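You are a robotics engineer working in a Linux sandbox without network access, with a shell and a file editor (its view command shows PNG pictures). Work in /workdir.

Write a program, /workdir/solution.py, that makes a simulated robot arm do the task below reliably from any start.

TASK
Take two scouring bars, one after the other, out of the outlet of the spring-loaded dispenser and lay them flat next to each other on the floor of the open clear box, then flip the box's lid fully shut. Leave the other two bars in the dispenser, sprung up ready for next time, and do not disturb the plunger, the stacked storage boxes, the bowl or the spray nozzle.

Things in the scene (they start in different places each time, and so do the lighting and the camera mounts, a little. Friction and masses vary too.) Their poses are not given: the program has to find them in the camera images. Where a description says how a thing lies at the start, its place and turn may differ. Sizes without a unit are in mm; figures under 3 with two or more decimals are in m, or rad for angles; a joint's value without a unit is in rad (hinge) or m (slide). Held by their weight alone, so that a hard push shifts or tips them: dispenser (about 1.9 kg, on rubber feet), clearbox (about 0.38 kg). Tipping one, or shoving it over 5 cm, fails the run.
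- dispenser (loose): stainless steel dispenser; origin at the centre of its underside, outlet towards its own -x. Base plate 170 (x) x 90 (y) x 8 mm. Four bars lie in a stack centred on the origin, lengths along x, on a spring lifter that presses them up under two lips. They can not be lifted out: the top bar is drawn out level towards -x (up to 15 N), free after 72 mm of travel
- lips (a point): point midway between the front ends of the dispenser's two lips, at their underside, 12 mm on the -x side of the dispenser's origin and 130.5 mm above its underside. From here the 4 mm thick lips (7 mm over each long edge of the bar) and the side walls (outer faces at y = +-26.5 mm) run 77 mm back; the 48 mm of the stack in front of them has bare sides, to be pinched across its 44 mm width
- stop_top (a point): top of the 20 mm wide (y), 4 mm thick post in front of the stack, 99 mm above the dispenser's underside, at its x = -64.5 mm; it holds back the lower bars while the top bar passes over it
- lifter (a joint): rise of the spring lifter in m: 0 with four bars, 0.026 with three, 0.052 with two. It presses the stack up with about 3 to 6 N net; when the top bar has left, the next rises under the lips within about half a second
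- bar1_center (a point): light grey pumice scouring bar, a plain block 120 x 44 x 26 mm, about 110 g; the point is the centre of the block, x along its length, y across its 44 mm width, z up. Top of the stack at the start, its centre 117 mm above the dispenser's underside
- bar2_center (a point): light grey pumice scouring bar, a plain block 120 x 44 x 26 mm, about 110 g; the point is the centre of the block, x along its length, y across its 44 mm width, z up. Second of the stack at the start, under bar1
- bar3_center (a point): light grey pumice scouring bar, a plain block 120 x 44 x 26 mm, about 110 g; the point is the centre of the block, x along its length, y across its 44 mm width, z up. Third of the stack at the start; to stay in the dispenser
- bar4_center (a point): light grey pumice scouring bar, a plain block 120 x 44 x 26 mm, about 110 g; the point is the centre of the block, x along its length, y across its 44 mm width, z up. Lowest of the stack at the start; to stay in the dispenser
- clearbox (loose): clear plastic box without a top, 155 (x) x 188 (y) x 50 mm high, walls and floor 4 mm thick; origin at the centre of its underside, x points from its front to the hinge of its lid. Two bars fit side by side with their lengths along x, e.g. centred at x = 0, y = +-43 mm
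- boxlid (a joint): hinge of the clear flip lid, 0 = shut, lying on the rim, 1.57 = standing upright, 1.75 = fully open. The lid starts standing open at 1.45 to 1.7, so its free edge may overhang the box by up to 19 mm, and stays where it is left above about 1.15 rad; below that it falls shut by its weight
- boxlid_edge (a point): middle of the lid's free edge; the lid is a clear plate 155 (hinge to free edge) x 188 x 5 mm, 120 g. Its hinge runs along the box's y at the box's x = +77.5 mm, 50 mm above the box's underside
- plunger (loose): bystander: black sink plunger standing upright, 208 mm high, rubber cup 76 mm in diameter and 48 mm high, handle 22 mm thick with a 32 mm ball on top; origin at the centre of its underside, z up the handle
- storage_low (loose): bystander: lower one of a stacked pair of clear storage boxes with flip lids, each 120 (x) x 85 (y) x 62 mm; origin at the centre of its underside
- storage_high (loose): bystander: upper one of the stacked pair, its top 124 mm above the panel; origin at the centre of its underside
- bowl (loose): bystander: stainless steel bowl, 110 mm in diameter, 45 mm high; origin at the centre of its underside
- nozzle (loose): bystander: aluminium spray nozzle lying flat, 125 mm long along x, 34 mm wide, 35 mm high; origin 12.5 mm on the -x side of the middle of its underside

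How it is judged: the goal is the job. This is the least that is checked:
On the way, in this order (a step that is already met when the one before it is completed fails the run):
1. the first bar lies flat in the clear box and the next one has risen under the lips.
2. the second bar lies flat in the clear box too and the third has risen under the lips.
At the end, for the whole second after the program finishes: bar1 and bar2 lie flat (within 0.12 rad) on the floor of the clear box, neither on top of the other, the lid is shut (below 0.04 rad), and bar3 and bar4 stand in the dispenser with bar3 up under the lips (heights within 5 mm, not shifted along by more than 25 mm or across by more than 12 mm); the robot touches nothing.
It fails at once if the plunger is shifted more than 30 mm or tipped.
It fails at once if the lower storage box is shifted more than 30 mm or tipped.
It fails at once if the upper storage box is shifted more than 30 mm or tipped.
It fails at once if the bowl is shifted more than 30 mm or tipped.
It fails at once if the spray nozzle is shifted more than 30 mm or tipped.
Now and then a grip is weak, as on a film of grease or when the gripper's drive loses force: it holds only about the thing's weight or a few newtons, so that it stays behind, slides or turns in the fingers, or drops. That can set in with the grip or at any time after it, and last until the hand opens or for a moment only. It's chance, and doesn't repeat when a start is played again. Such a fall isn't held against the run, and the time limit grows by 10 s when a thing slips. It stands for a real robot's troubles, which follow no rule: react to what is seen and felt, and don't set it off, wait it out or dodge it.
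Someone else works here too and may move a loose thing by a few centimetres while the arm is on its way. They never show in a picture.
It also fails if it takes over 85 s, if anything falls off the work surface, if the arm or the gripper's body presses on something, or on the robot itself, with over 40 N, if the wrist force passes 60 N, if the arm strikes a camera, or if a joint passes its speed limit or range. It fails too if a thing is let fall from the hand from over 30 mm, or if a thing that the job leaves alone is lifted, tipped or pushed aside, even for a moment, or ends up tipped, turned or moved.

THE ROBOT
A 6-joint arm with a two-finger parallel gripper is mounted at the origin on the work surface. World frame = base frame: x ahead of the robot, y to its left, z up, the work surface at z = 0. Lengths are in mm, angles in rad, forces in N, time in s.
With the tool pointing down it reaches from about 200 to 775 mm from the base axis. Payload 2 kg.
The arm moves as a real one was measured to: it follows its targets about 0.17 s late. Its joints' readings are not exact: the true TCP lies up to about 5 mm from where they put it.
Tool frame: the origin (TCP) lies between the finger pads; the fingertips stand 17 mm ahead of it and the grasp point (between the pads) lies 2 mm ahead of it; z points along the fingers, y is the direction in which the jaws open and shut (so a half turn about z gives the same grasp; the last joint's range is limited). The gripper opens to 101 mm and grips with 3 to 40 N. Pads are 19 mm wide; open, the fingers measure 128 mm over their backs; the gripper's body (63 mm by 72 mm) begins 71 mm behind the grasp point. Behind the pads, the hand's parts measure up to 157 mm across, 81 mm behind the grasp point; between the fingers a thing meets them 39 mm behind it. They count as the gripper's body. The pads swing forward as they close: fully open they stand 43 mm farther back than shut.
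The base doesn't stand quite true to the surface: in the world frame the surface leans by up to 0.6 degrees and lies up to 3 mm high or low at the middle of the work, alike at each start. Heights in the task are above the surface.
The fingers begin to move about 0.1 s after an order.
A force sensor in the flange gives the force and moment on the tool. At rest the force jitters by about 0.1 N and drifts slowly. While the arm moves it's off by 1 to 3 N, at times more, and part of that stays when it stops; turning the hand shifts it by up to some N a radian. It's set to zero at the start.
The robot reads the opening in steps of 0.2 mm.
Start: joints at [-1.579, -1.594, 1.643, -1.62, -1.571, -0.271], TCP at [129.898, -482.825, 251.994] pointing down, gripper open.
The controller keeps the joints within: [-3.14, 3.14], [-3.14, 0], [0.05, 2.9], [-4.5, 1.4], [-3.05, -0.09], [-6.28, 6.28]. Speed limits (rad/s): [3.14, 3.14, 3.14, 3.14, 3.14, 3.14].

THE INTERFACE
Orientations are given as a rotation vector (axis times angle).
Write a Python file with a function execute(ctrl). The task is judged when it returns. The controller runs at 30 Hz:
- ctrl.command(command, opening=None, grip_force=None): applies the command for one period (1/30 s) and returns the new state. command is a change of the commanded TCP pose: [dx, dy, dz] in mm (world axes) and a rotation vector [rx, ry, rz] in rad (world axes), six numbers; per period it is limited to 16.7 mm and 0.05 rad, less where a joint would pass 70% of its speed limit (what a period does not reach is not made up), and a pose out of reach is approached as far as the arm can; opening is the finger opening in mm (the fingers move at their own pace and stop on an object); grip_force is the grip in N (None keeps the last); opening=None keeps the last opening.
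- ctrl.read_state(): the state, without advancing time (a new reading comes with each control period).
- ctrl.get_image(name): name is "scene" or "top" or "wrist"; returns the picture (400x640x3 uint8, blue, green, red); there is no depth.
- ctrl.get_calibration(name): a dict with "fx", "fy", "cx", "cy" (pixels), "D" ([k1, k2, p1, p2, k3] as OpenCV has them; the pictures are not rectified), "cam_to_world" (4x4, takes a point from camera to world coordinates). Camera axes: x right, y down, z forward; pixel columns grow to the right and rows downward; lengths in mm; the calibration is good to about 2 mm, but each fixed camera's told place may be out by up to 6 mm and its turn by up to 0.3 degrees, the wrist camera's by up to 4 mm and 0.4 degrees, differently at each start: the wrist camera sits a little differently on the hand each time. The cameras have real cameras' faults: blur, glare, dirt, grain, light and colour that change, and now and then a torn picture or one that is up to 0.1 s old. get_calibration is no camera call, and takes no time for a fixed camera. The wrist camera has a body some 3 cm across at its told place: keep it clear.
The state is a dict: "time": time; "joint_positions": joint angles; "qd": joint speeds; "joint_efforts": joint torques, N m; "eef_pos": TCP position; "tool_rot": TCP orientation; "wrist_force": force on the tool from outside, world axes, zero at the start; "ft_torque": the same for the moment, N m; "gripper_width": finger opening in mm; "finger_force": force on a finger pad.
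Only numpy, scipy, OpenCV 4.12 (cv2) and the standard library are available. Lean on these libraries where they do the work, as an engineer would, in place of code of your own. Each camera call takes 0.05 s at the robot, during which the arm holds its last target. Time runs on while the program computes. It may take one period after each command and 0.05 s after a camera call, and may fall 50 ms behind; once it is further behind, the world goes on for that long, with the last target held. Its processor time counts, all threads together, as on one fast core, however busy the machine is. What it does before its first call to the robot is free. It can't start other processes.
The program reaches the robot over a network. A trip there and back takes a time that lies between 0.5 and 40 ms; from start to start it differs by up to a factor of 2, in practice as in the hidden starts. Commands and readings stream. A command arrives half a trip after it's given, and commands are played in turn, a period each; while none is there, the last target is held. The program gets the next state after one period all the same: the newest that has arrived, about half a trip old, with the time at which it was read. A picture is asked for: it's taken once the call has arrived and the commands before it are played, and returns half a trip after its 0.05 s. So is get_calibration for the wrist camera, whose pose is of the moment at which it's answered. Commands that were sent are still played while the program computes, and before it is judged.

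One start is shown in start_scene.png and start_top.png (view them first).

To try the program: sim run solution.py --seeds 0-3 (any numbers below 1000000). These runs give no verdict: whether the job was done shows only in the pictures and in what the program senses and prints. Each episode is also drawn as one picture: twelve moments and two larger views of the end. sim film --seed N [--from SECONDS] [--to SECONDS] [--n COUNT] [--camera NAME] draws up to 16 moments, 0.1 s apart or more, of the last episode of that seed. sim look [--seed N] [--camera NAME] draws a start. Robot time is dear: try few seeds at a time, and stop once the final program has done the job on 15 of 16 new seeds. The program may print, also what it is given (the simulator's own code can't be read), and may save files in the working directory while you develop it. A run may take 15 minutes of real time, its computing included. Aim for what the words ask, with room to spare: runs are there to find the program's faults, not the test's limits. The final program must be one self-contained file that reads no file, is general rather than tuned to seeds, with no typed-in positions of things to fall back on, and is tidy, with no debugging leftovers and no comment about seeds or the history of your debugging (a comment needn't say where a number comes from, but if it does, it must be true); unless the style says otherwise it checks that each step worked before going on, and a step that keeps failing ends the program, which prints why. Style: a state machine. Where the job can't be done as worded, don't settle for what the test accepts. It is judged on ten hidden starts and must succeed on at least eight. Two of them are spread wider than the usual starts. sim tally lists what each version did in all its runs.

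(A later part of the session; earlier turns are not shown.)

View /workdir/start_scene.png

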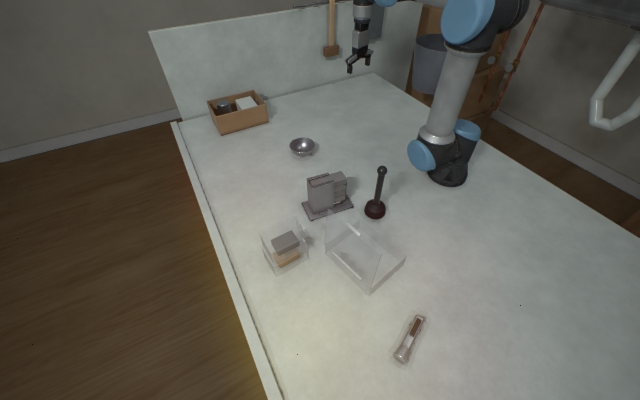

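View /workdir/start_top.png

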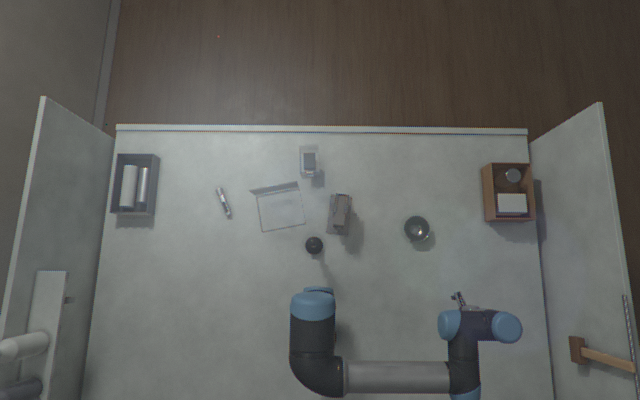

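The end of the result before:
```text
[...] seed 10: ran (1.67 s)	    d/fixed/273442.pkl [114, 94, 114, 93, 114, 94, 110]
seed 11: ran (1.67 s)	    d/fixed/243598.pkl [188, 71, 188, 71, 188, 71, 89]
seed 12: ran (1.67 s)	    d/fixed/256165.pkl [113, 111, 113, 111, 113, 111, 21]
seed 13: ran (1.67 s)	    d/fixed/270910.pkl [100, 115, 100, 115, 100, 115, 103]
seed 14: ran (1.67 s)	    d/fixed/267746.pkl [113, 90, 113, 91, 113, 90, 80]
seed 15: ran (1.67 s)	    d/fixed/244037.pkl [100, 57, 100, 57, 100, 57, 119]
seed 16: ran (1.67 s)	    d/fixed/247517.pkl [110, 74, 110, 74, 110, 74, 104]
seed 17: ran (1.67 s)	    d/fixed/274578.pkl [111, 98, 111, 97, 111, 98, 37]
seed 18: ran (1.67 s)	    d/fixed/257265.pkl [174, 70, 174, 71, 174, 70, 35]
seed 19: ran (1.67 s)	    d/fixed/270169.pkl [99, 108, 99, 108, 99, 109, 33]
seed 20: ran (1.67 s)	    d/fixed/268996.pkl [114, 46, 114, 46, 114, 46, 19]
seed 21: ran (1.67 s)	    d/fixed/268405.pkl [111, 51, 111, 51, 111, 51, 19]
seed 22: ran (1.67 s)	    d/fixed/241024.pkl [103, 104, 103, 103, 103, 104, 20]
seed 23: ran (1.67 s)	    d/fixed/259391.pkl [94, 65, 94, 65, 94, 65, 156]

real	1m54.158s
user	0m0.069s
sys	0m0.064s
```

```bash
cd /workdir; cat > util.py <<'E'
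import numpy as np,cv2,pickle,re
def fixed():
    return {int(l.split()[1][:-1]):pickle.load(open(re.search(r'd/\S+pkl',l)[0],'rb')) for l in open('d/fixed/index.txt')}
def proj(c,P):
    T=np.linalg.inv(np.array(c['cam_to_world']));K=np.array([[c['fx'],0,c['cx']],[0,c['fy'],c['cy']],[0,0,1]])
    return cv2.projectPoints(np.asarray(P,float).reshape(-1,3),cv2.Rodrigues(T[:3,:3])[0],T[:3,3],K,np.array(c['D'],float))[0].reshape(-1,2)
def grid(L,n): 
    L=list(L)
    while len(L)%n: L.append(np.zeros_like(L[0]))
    return np.vstack([np.hstack(L[i:i+n]) for i in range(0,len(L),n)]).clip(0,255).astype(np.uint8)
E
python3 -c "
from util import *
F=fixed();L=[]
X,Y=np.meshgrid(np.arange(850,250,-2.5),np.arange(600,-600,-2.5),indexing='ij')
for s,o in F.items():
    im=np.mean([x[1] for x in o if x[0]=='top'],0).astype(np.float32)
    uv=proj(o[0][2],np.c_[X.ravel(),Y.ravel(),0*X.ravel()]).astype(np.float32).reshape(*X.shape,2)
    r=cv2.remap(im,uv,None,cv2.INTER_CUBIC);r*=170/np.median(r);r=r.clip(0,255).astype(np.uint8);cv2.putText(r,str(s),(5,230),0,.7,(0,0,255),2);L.append(r)
cv2.imwrite('v.png',grid(L,4))"
```

View /workdir/v.png

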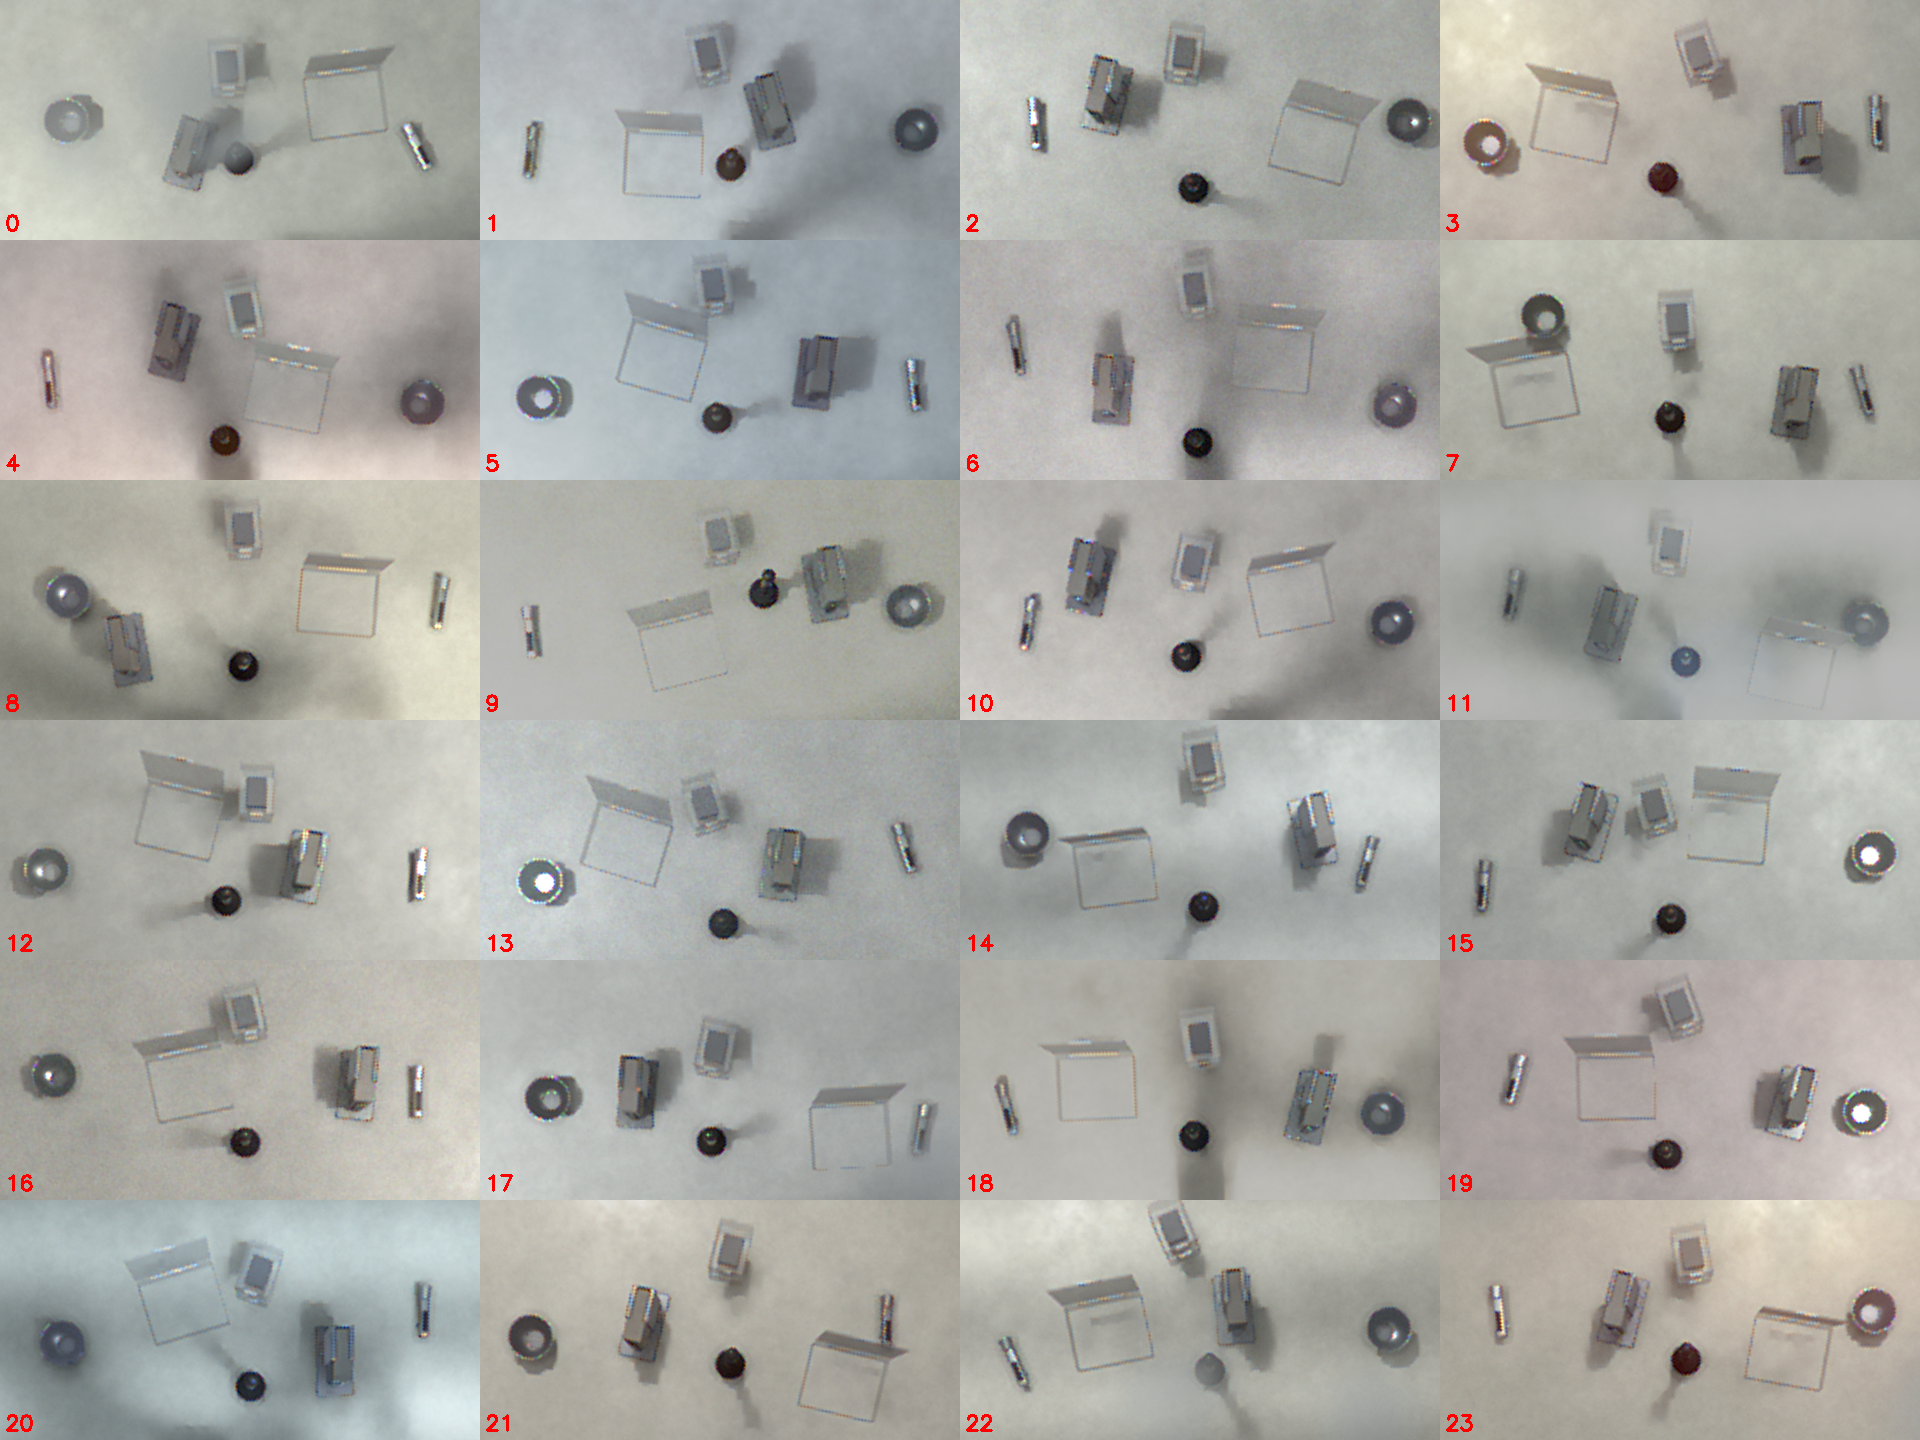

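```bash
cd /workdir; cat > t1.py <<'E'
from util import *
import glob
from scipy.spatial.transform import Rotation as Rot
np.set_printoptions(precision=2,suppress=True,linewidth=150)
o=pickle.load(open(glob.glob('d/p*')[0],'rb'))
def rel(c,p,r):
    T=np.eye(4);T[:3,:3]=Rot.from_rotvec(r).as_matrix();T[:3,3]=p
    return np.linalg.inv(T)@c['cam_to_world']
for n,im,c,s in o:
    if n=='wrist': M=rel(c,s['eef_pos'],s['tool_rot']);print(M[:3,3],Rot.from_matrix(M[:3,:3]).as_euler('xyz',degrees=True))
print()
L=[]
for s,o in fixed().items():
    c=o[-1][2];M=rel(c,[129.9,-482.824,251.994],[2.493,-1.911,0]);print(s,M[:3,3],Rot.from_matrix(M[:3,:3]).as_euler('xyz',degrees=True),c['fx'],c['cx'])
    im=o[-1][1].astype(float);L.append(im[220:]*150/np.median(im))
cv2.imwrite('v.png',grid(L,3))
E
python3 t1.py
```

View /workdir/v.png

```text
[  97.58   -7.62 -155.78] [-25.1   -0.05  89.99]
[  97.58   -7.62 -155.78] [-25.1   -0.05  89.99]
[  97.58   -7.63 -155.79] [-25.1   -0.05  89.99]
[  97.58   -7.62 -155.79] [-25.1   -0.05  89.99]
[  97.58   -7.62 -155.79] [-25.1   -0.05  89.99]
[  97.58   -7.62 -155.78] [-25.1   -0.05  89.99]
[  97.58   -7.63 -155.78] [-25.1   -0.05  89.99]
[  97.58   -7.62 -155.79] [-25.1   -0.05  89.99]
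[  97.58   -7.63 -155.78] [-25.1   -0.05  89.99]
[  97.58   -7.63 -155.78] [-25.1   -0.05  89.99]

0 [  97.62   -7.57 -155.76] [-25.11  -0.07  89.99] 391.36 322.73
1 [  97.62   -7.57 -155.76] [-25.11  -0.07  89.99] 391.36 322.73
2 [  97.62   -7.58 -155.76] [-25.11  -0.07  89.99] 391.36 322.73
3 [  97.62   -7.57 -155.76] [-25.11  -0.07  89.99] 391.36 322.73
4 [  97.62   -7.57 -155.76] [-25.11  -0.07  89.99] 391.36 322.73
5 [  97.62   -7.58 -155.76] [-25.11  -0.07  89.99] 391.36 322.73
6 [  97.62   -7.57 -155.76] [-25.11  -0.07  89.99] 391.36 322.73
7 [  97.62   -7.57 -155.76] [-25.11  -0.07  89.99] 391.36 322.73
8 [  97.62   -7.58 -155.76] [-25.11  -0.07  89.99] 391.36 322.73
9 [  97.62   -7.58 -155.76] [-25.11  -0.07  89.99] 391.36 322.73
10 [  97.62   -7.57 -155.76] [-25.11  -0.07  89.99] 391.36 322.73
11 [  97.62   -7.58 -155.76] [-25.11  -0.07  89.99] 391.36 322.73
12 [  97.62   -7.57 -155.76] [-25.11  -0.07  89.99] 391.36 322.73
13 [  97.62   -7.58 -155.76] [-25.11  -0.07  89.99] 391.36 322.73
14 [  97.62   -7.57 -155.76] [-25.11  -0.07  89.99] 391.36 322.73
15 [  97.63   -7.57 -155.76] [-25.11  -0.07  89.99] 391.36 322.73
16 [  97.62   -7.58 -155.76] [-25.11  -0.07  89.99] 391.36 322.73
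17 [  97.62   -7.58 -155.76] [-25.11  -0.07  89.99] 391.36 322.73
18 [  97.62   -7.58 -155.76] [-25.11  -0.07  89.99] 391.36 322.73
19 [  97.62   -7.58 -155.76] [-25.11  -0.07  89.99] 391.36 322.73
20 [  97.62   -7.57 -155.76] [-25.11  -0.07  89.99] 391.36 322.73
21 [  97.62   -7.58 -155.76] [-25.11  -0.07  89.99] 391.36 322.73
22 [  97.62   -7.57 -155.76] [-25.11  -0.07  89.99] 391.36 322.73
23 [  97.62   -7.58 -155.76] [-25.11  -0.07  89.99] 391.36 322.73
```

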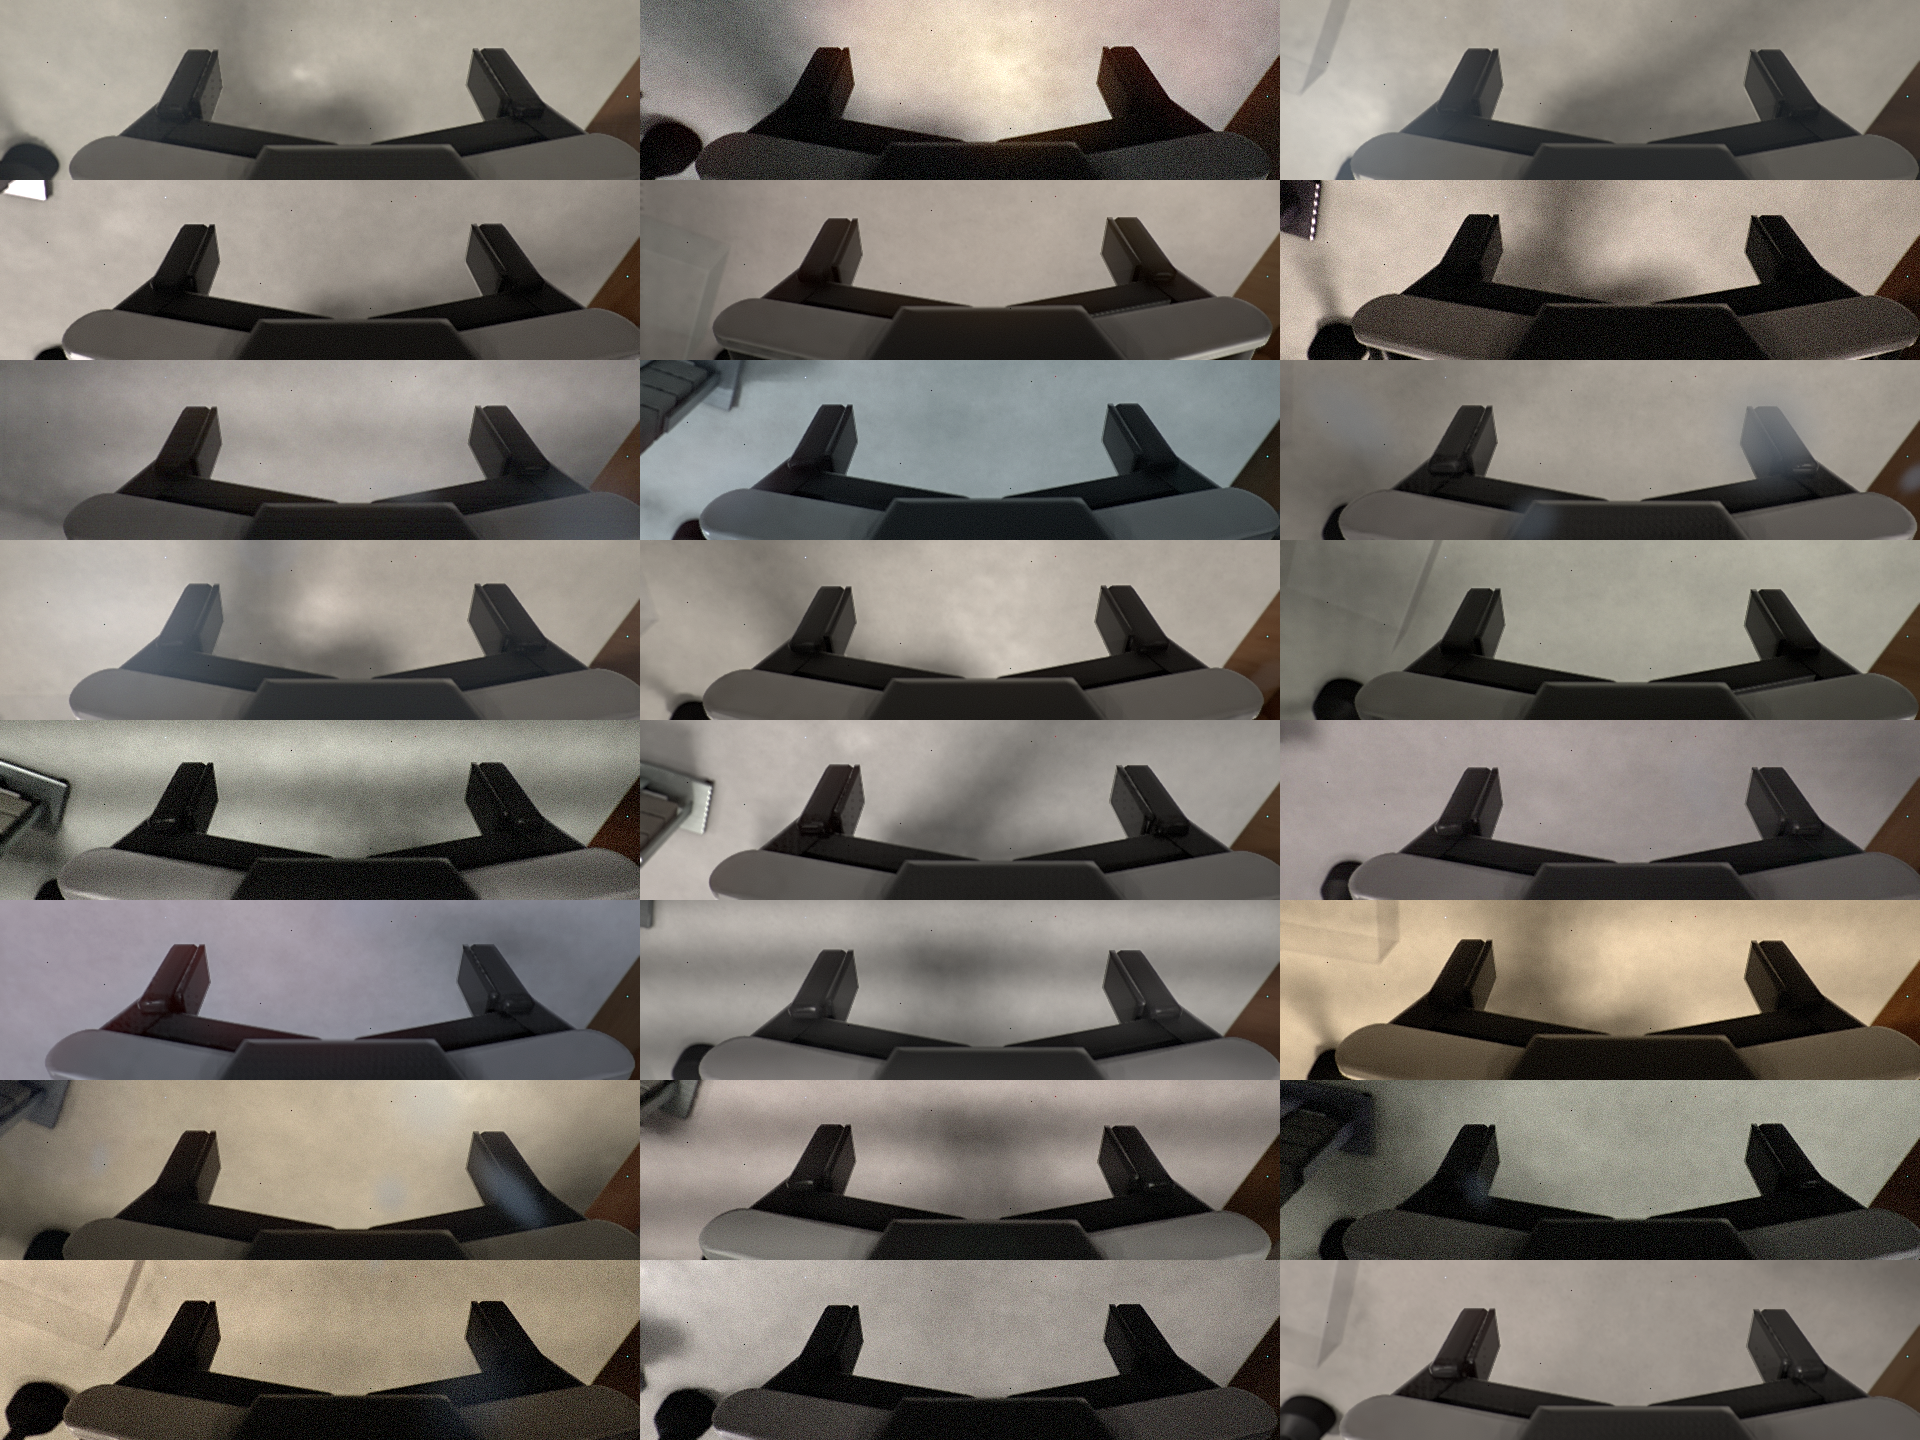

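```bash
cd /workdir; cat > vis0.py <<'E'
import numpy as np, cv2
def rot_z(a):
    c,s=np.cos(a),np.sin(a); return np.array([[c,-s,0],[s,c,0],[0,0,1.]])
class View:
    def __init__(s,frames,c):
        s.K=np.array([[c['fx'],0,c['cx']],[0,c['fy'],c['cy']],[0,0,1]])
        g=np.mean([f.astype(np.float32) for f in frames],0).mean(2)
        s.gray=cv2.undistort(g,s.K,np.array(c['D'],float))
        T=np.array(c['cam_to_world'],float); s.eye=T[:3,3]; s.P=s.K@np.linalg.inv(T)[:3]
        g=cv2.GaussianBlur(s.gray,(0,0),1.0)
        s.level=g/(cv2.blur(g,(31,31))+2)
    def project(s,p):
        q=p@s.P[:,:3].T+s.P[:,3]; return q[...,:2]/q[...,2:]
def rect(x0,x1,y0,y1,z):
    return [((x0,y0,z),(x1,y0,z)),((x0,y1,z),(x1,y1,z)),((x0,y0,z),(x0,y1,z)),((x1,y0,z),(x1,y1,z))]
DISP=rect(-85,85,-45,45,6)+[((-12,y,132),(65,y,132)) for y in(-26.5,26.5)]+[((-60,y,132),(-12,y,132)) for y in(-22,22)]+[((-60,-22,132),(-60,22,132)),((65,-26,132),(65,26,132))]
BOX=rect(-76,76,-92,92,50)+rect(-76,76,-92,92,2)
def sweep(views,edges,lo,hi,step,yaws,tol):
    pad=int(130/step); nx,ny=(np.subtract(hi,lo)/step).astype(int)+1
    tot=np.zeros((len(yaws),nx,ny),np.float32)
    for v in views:
        fields={}
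        for z in {e[0][2] for e in edges}:
            A=np.array([[0,step,lo[0]-pad*step],[step,0,lo[1]-pad*step],[0,0,z],[0,0,1]])
            w=cv2.warpPerspective(v.level,v.P@A,(ny+2*pad,nx+2*pad),flags=cv2.INTER_LINEAR|cv2.WARP_INVERSE_MAP,borderMode=cv2.BORDER_REPLICATE)
            gx=cv2.Sobel(w,-1,0,1);gy=cv2.Sobel(w,-1,1,0);m=gx*gx+gy*gy
            m+=9*np.median(m[::4,::4])+1e-6
            fields[z]=[cv2.GaussianBlur(f/m,(0,0),tol/step) for f in (gx*gx-gy*gy,2*gx*gy)]
        for k,a in enumerate(yaws):
            R=rot_z(a)[:2,:2]; ori={z:f[0]*np.float32(np.cos(2*a))+f[1]*np.float32(np.sin(2*a)) for z,f in fields.items()}
            for p,q in edges:
                n=max(2,round(np.linalg.norm(np.subtract(q,p))/14)); t=(np.arange(n)+.5)/n
                ij=np.round((np.array(p[:2])+t[:,None]*np.subtract(q,p)[:2])@R.T/step).astype(int)+pad
                for i,j in ij:
                    if p[0]==q[0]: tot[k]+=ori[p[2]][i:i+nx,j:j+ny]
                    else: tot[k]-=ori[p[2]][i:i+nx,j:j+ny]
    n=sum(max(2,round(np.linalg.norm(np.subtract(q,p))/14)) for p,q in edges)*len(views)
    best=tot.max(0);out=[]
    for _ in range(3):
        i,j=np.unravel_index(best.argmax(),best.shape); out.append((lo[0]+i*step,lo[1]+j*step,yaws[tot[:,i,j].argmax()],best[i,j]/n))
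        r=int(40/step);best[max(0,i-r):i+r,max(0,j-r):j+r]=-1e9
    return np.array(out)
if __name__=='__main__':
    from util import *; import time
    np.set_printoptions(precision=2,suppress=True,linewidth=150)
    L=[]
    for s,o in fixed().items():
        V=[View([x[1] for x in o if x[0]==n],o[i][2]) for i,n in enumerate(['top','scene'])]
        t=time.process_time()
        r=[sweep(V,m,(280,-480),(780,480),3.,np.arange(-.8,.81,.05),3.) for m in(DISP,BOX)]
        print(s,r[0][0],r[0][1,3].round(2),r[1][0],r[1][1,3].round(2),round(time.process_time()-t,2))
        im=cv2.cvtColor((V[0].gray*150/np.median(V[0].gray[150:250,200:450])).clip(0,255).astype(np.uint8),8);im=cv2.resize(im,None,fx=2,fy=2)
        for m,x in zip((DISP,BOX),r):
            for e in m:
                uv=V[0].project(np.array(e)@rot_z(x[0,2]).T+[x[0,0],x[0,1],0])*2+.5;cv2.line(im,*[tuple(u) for u in uv.round().astype(int)],(0,0,255))
        L.append(im[300:540,400:880])
    cv2.imwrite('v.png',grid(L,4))
E
python3 vis0.py
```

View /workdir/v.png

```text
0 [460.   123.    -0.3    0.47] 0.22 [ 577.   -258.      0.15    0.38] 0.22 0.81
1 [ 568.   -123.      0.25    0.38] 0.25 [445.   132.    -0.05   0.46] 0.3 0.69
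2 [598.   234.    -0.25   0.46] 0.31 [ 478.  -270.    -0.3    0.4] 0.32 0.55
3 [ 505.   -297.      0.05    0.48] 0.24 [535.   264.    -0.2    0.54] 0.31 0.62
4 [592.   162.    -0.25   0.6 ] 0.28 [ 463.   -114.     -0.2     0.37] 0.22 0.62
5 [ 520.   -231.     -0.15    0.5 ] 0.28 [544.   144.    -0.25   0.56] 0.37 0.65
6 [478.   219.    -0.1    0.55] 0.3 [ 556.   -177.     -0.1     0.35] 0.2 0.61
7 [ 445.   -279.     -0.15    0.51] 0.27 [469.   360.     0.2    0.56] 0.31 0.71
8 [430.   279.     0.15   0.4 ] 0.27 [ 544.   -240.     -0.05    0.45] 0.23 0.56
9 [ 583.   -258.      0.15    0.4 ] 0.21 [412.    96.     0.25   0.35] 0.29 0.64
10 [604.   276.    -0.2    0.54] 0.3 [ 556.   -213.      0.2     0.37] 0.2 0.58
11 [496.   171.    -0.3    0.57] 0.28 [ 376.   -276.     -0.2     0.31] 0.22 0.68
12 [ 487.  -156.    -0.2    0.4] 0.24 [592.   150.    -0.25   0.51] 0.28 0.58
13 [ 484.   -150.     -0.15    0.4 ] 0.24 [526.   228.    -0.3    0.57] 0.37 0.64
14 [ 574.   -273.      0.25    0.46] 0.3 [469.   210.     0.15   0.55] 0.23 0.61
15 [592.  219.   -0.3   0.5] 0.24 [ 574.   -114.     -0.1     0.46] 0.28 0.66
16 [ 541.   -291.     -0.05    0.33] 0.22 [541.   138.     0.2    0.33] 0.3 0.63
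17 [523.   204.    -0.1    0.55] 0.31 [ 421.   -318.      0.05    0.34] 0.24 0.6
18 [ 487.   -267.     -0.3     0.43] 0.26 [529.   255.     0.05   0.57] 0.33 0.61
19 [ 496.   -276.     -0.2     0.36] 0.26 [520.   153.     0.     0.46] 0.34 0.66
20 [ 448.   -231.      0.      0.41] 0.26 [589.   141.     0.3    0.44] 0.21 0.6
21 [532.   183.    -0.25   0.5 ] 0.28 [ 388.   -303.     -0.25    0.51] 0.29 0.62
22 [574.   -75.     0.05   0.46] 0.29 [511.   228.     0.2    0.53] 0.25 0.64
23 [571.   147.    -0.25   0.47] 0.25 [ 460.   -267.     -0.15    0.45] 0.25 0.62
```

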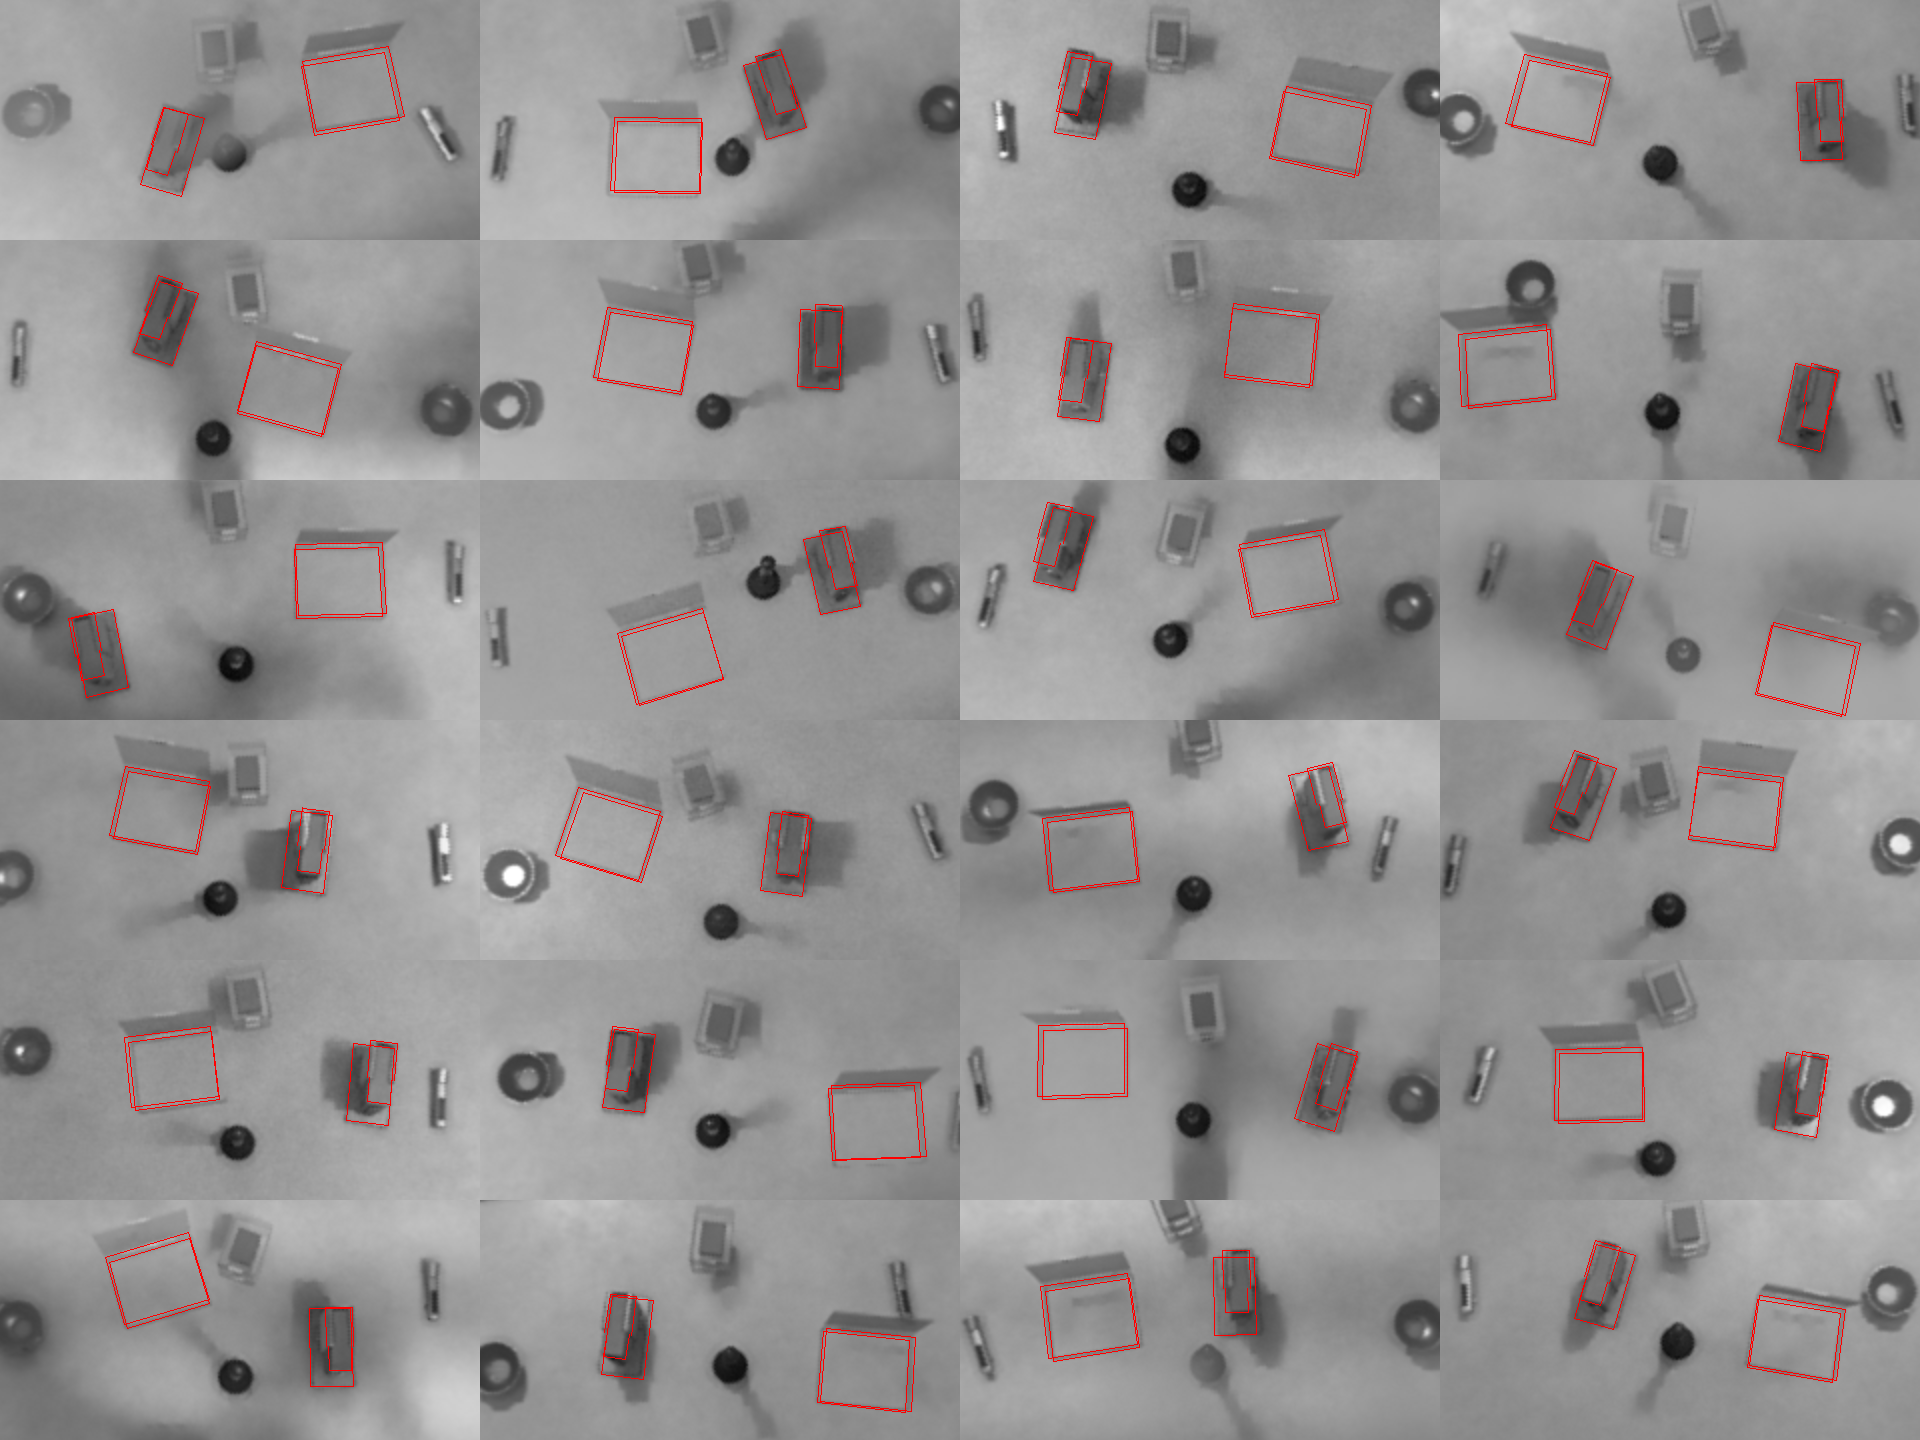

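```bash
cd /workdir; mkdir -p d/close; (sed '/^if __name__/,$d' vis0.py; cat <<'E'
import pickle
from scipy.spatial.transform import Rotation as Rot
def execute(ctrl):
    out=[]
    def snap(n,tag,k=3):
        fr=[ctrl.get_image(n) for _ in range(k)]; c=ctrl.get_calibration(n); out.append((tag,n,fr,c,ctrl.read_state())); return View(fr,c)
    V=[snap('top','start'),snap('scene','start')]; snap('wrist','start')
    d,b=[sweep(V,m,(280,-480),(780,480),3.,np.arange(-.8,.81,.05),3.)[0] for m in(DISP,BOX)]
    s=ctrl.read_state();p=np.array(s['eef_pos'],float); R=Rot.from_rotvec(s['tool_rot'])
    for w in (80,60,44,20,0):
        for i in range(24): s=ctrl.command(np.zeros(6),w,20)
        print(w,s['gripper_width']);snap('wrist',f'w{w}',2)
    def go(p1,R1,T):
        nonlocal p,R
        n=int(T*30); d=(R1*R.inv()).as_rotvec(); dp=np.array(p1)-p; u0=0
        for i in range(1,n+1):
            u=i/n;u=u*u*(3-2*u); ctrl.command(np.r_[dp*(u-u0),d*(u-u0)],101);u0=u
        for i in range(12): s=ctrl.command(np.zeros(6))
        p=np.array(p1,float);R=R1
        print(s['time'],s['eef_pos'].round(1),s['joint_positions'].round(2),s['wrist_force'].round(2),s['ft_torque'].round(3))
    D=lambda a:Rot.from_euler('z',a+np.pi)*Rot.from_rotvec([np.pi,0,0])
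    at=lambda o,v:rot_z(o[2])@v+[o[0],o[1],0]
    go([350,-350,300],D(-1.8),1.2)
    go(at(d,[-32,0,260]),D(d[2]),2.); snap('wrist','d260')
    go(at(d,[-32,0,150]),D(d[2]),1.); snap('wrist','d150');snap('scene','d150')
    go(at(d,[-32,0,260]),D(d[2]),1.)
    go(at(b,[-50,0,260]),D(b[2]),2.); snap('wrist','b260')
    go(at(b,[-50,0,170]),D(b[2]),1.); snap('wrist','b170')
    pickle.dump((d,b,out),open(f'd/close/{int(abs(out[0][3]["cam_to_world"][0][3])*1000)}.pkl','wb'))
E
) > probe3.py; sim run probe3.py --seeds 2; sim run probe3.py --seeds 11-12 | grep seed; ls d/close
python3 -c "
from util import *
import glob
L=[]
for f in sorted(glob.glob('d/close/*')):
  d,b,o=pickle.load(open(f,'rb'))
  for t,n,fr,c,s in o:
    if n=='wrist' and t in('d260','d150','b170'): im=np.mean(fr,0);L.append(im*150/np.percentile(im,70))
cv2.imwrite('v.png',grid(L,3))
d,b,o=pickle.load(open('d/close/248048.pkl','rb'))
cv2.imwrite('v2.png',grid([cv2.resize(np.mean(x[2],0)[140:]*1.6,None,fx=1.5,fy=1.5) for x in o[2:8]],2))"
```

View /workdir/v.png

View /workdir/v2.png

```text
seed 2: ran (17.87 s, 0.16 s of it while the program computed)
  peaks (forces smoothed over 0.04 s; joint_speed as a share of its limit): {'wrist_N': 0.94, 'joint_speed': 0.34}; upsets: ['clearbox was moved 19 mm at 15.8 s']
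  printed:
    80 80.07000000000001
    60 59.974
    44 43.96
    20 19.939
    0 -0.0
    6.775 [ 349.9 -350.1  300. ] [-1.06 -1.6   1.53 -1.5  -1.57 -1.33] [-0.78  1.35 -0.27] [-0.    -0.015 -0.017]
    9.175 [566.9 241.8 260. ] [ 0.18 -1.31  1.3  -1.56 -1.57 -1.64] [-1.98  0.61 -0.14] [ 0.034 -0.004  0.003]
    10.7333 [567.  241.9 150.1] [ 0.18 -1.28  1.54 -1.84 -1.57 -1.64] [-2.02  1.09  0.36] [ 0.032 -0.002  0.018]
    12.45 [567.  241.9 259.9] [ 0.18 -1.31  1.3  -1.56 -1.57 -1.64] [-1.74  0.78 -0.58] [0.016 0.002 0.018]
    14.85 [ 430.3 -255.1  260. ] [-0.81 -1.59  1.62 -1.6  -1.57 -2.58] [-1.87  1.31 -0.16] [ 0.003 -0.016  0.016]
    16.4167 [ 430.2 -255.2  170.1] [-0.81 -1.56  1.82 -1.83 -1.57 -2.58] [-1.77  0.92  0.79] [-0.001 -0.026  0.01 ]
seed 2 drawn, picture: /workdir/pics/film_26_2.png
1 run
seed 11: ran (17.91 s, 0.17 s of it while the program computed)
seed 12: ran (17.87 s, 0.13 s of it while the program computed)
seed 11 drawn, picture: /workdir/pics/film_28_11.png
seed 12 drawn, picture: /workdir/pics/film_28_12.png
243598.pkl
248048.pkl
256165.pkl
```

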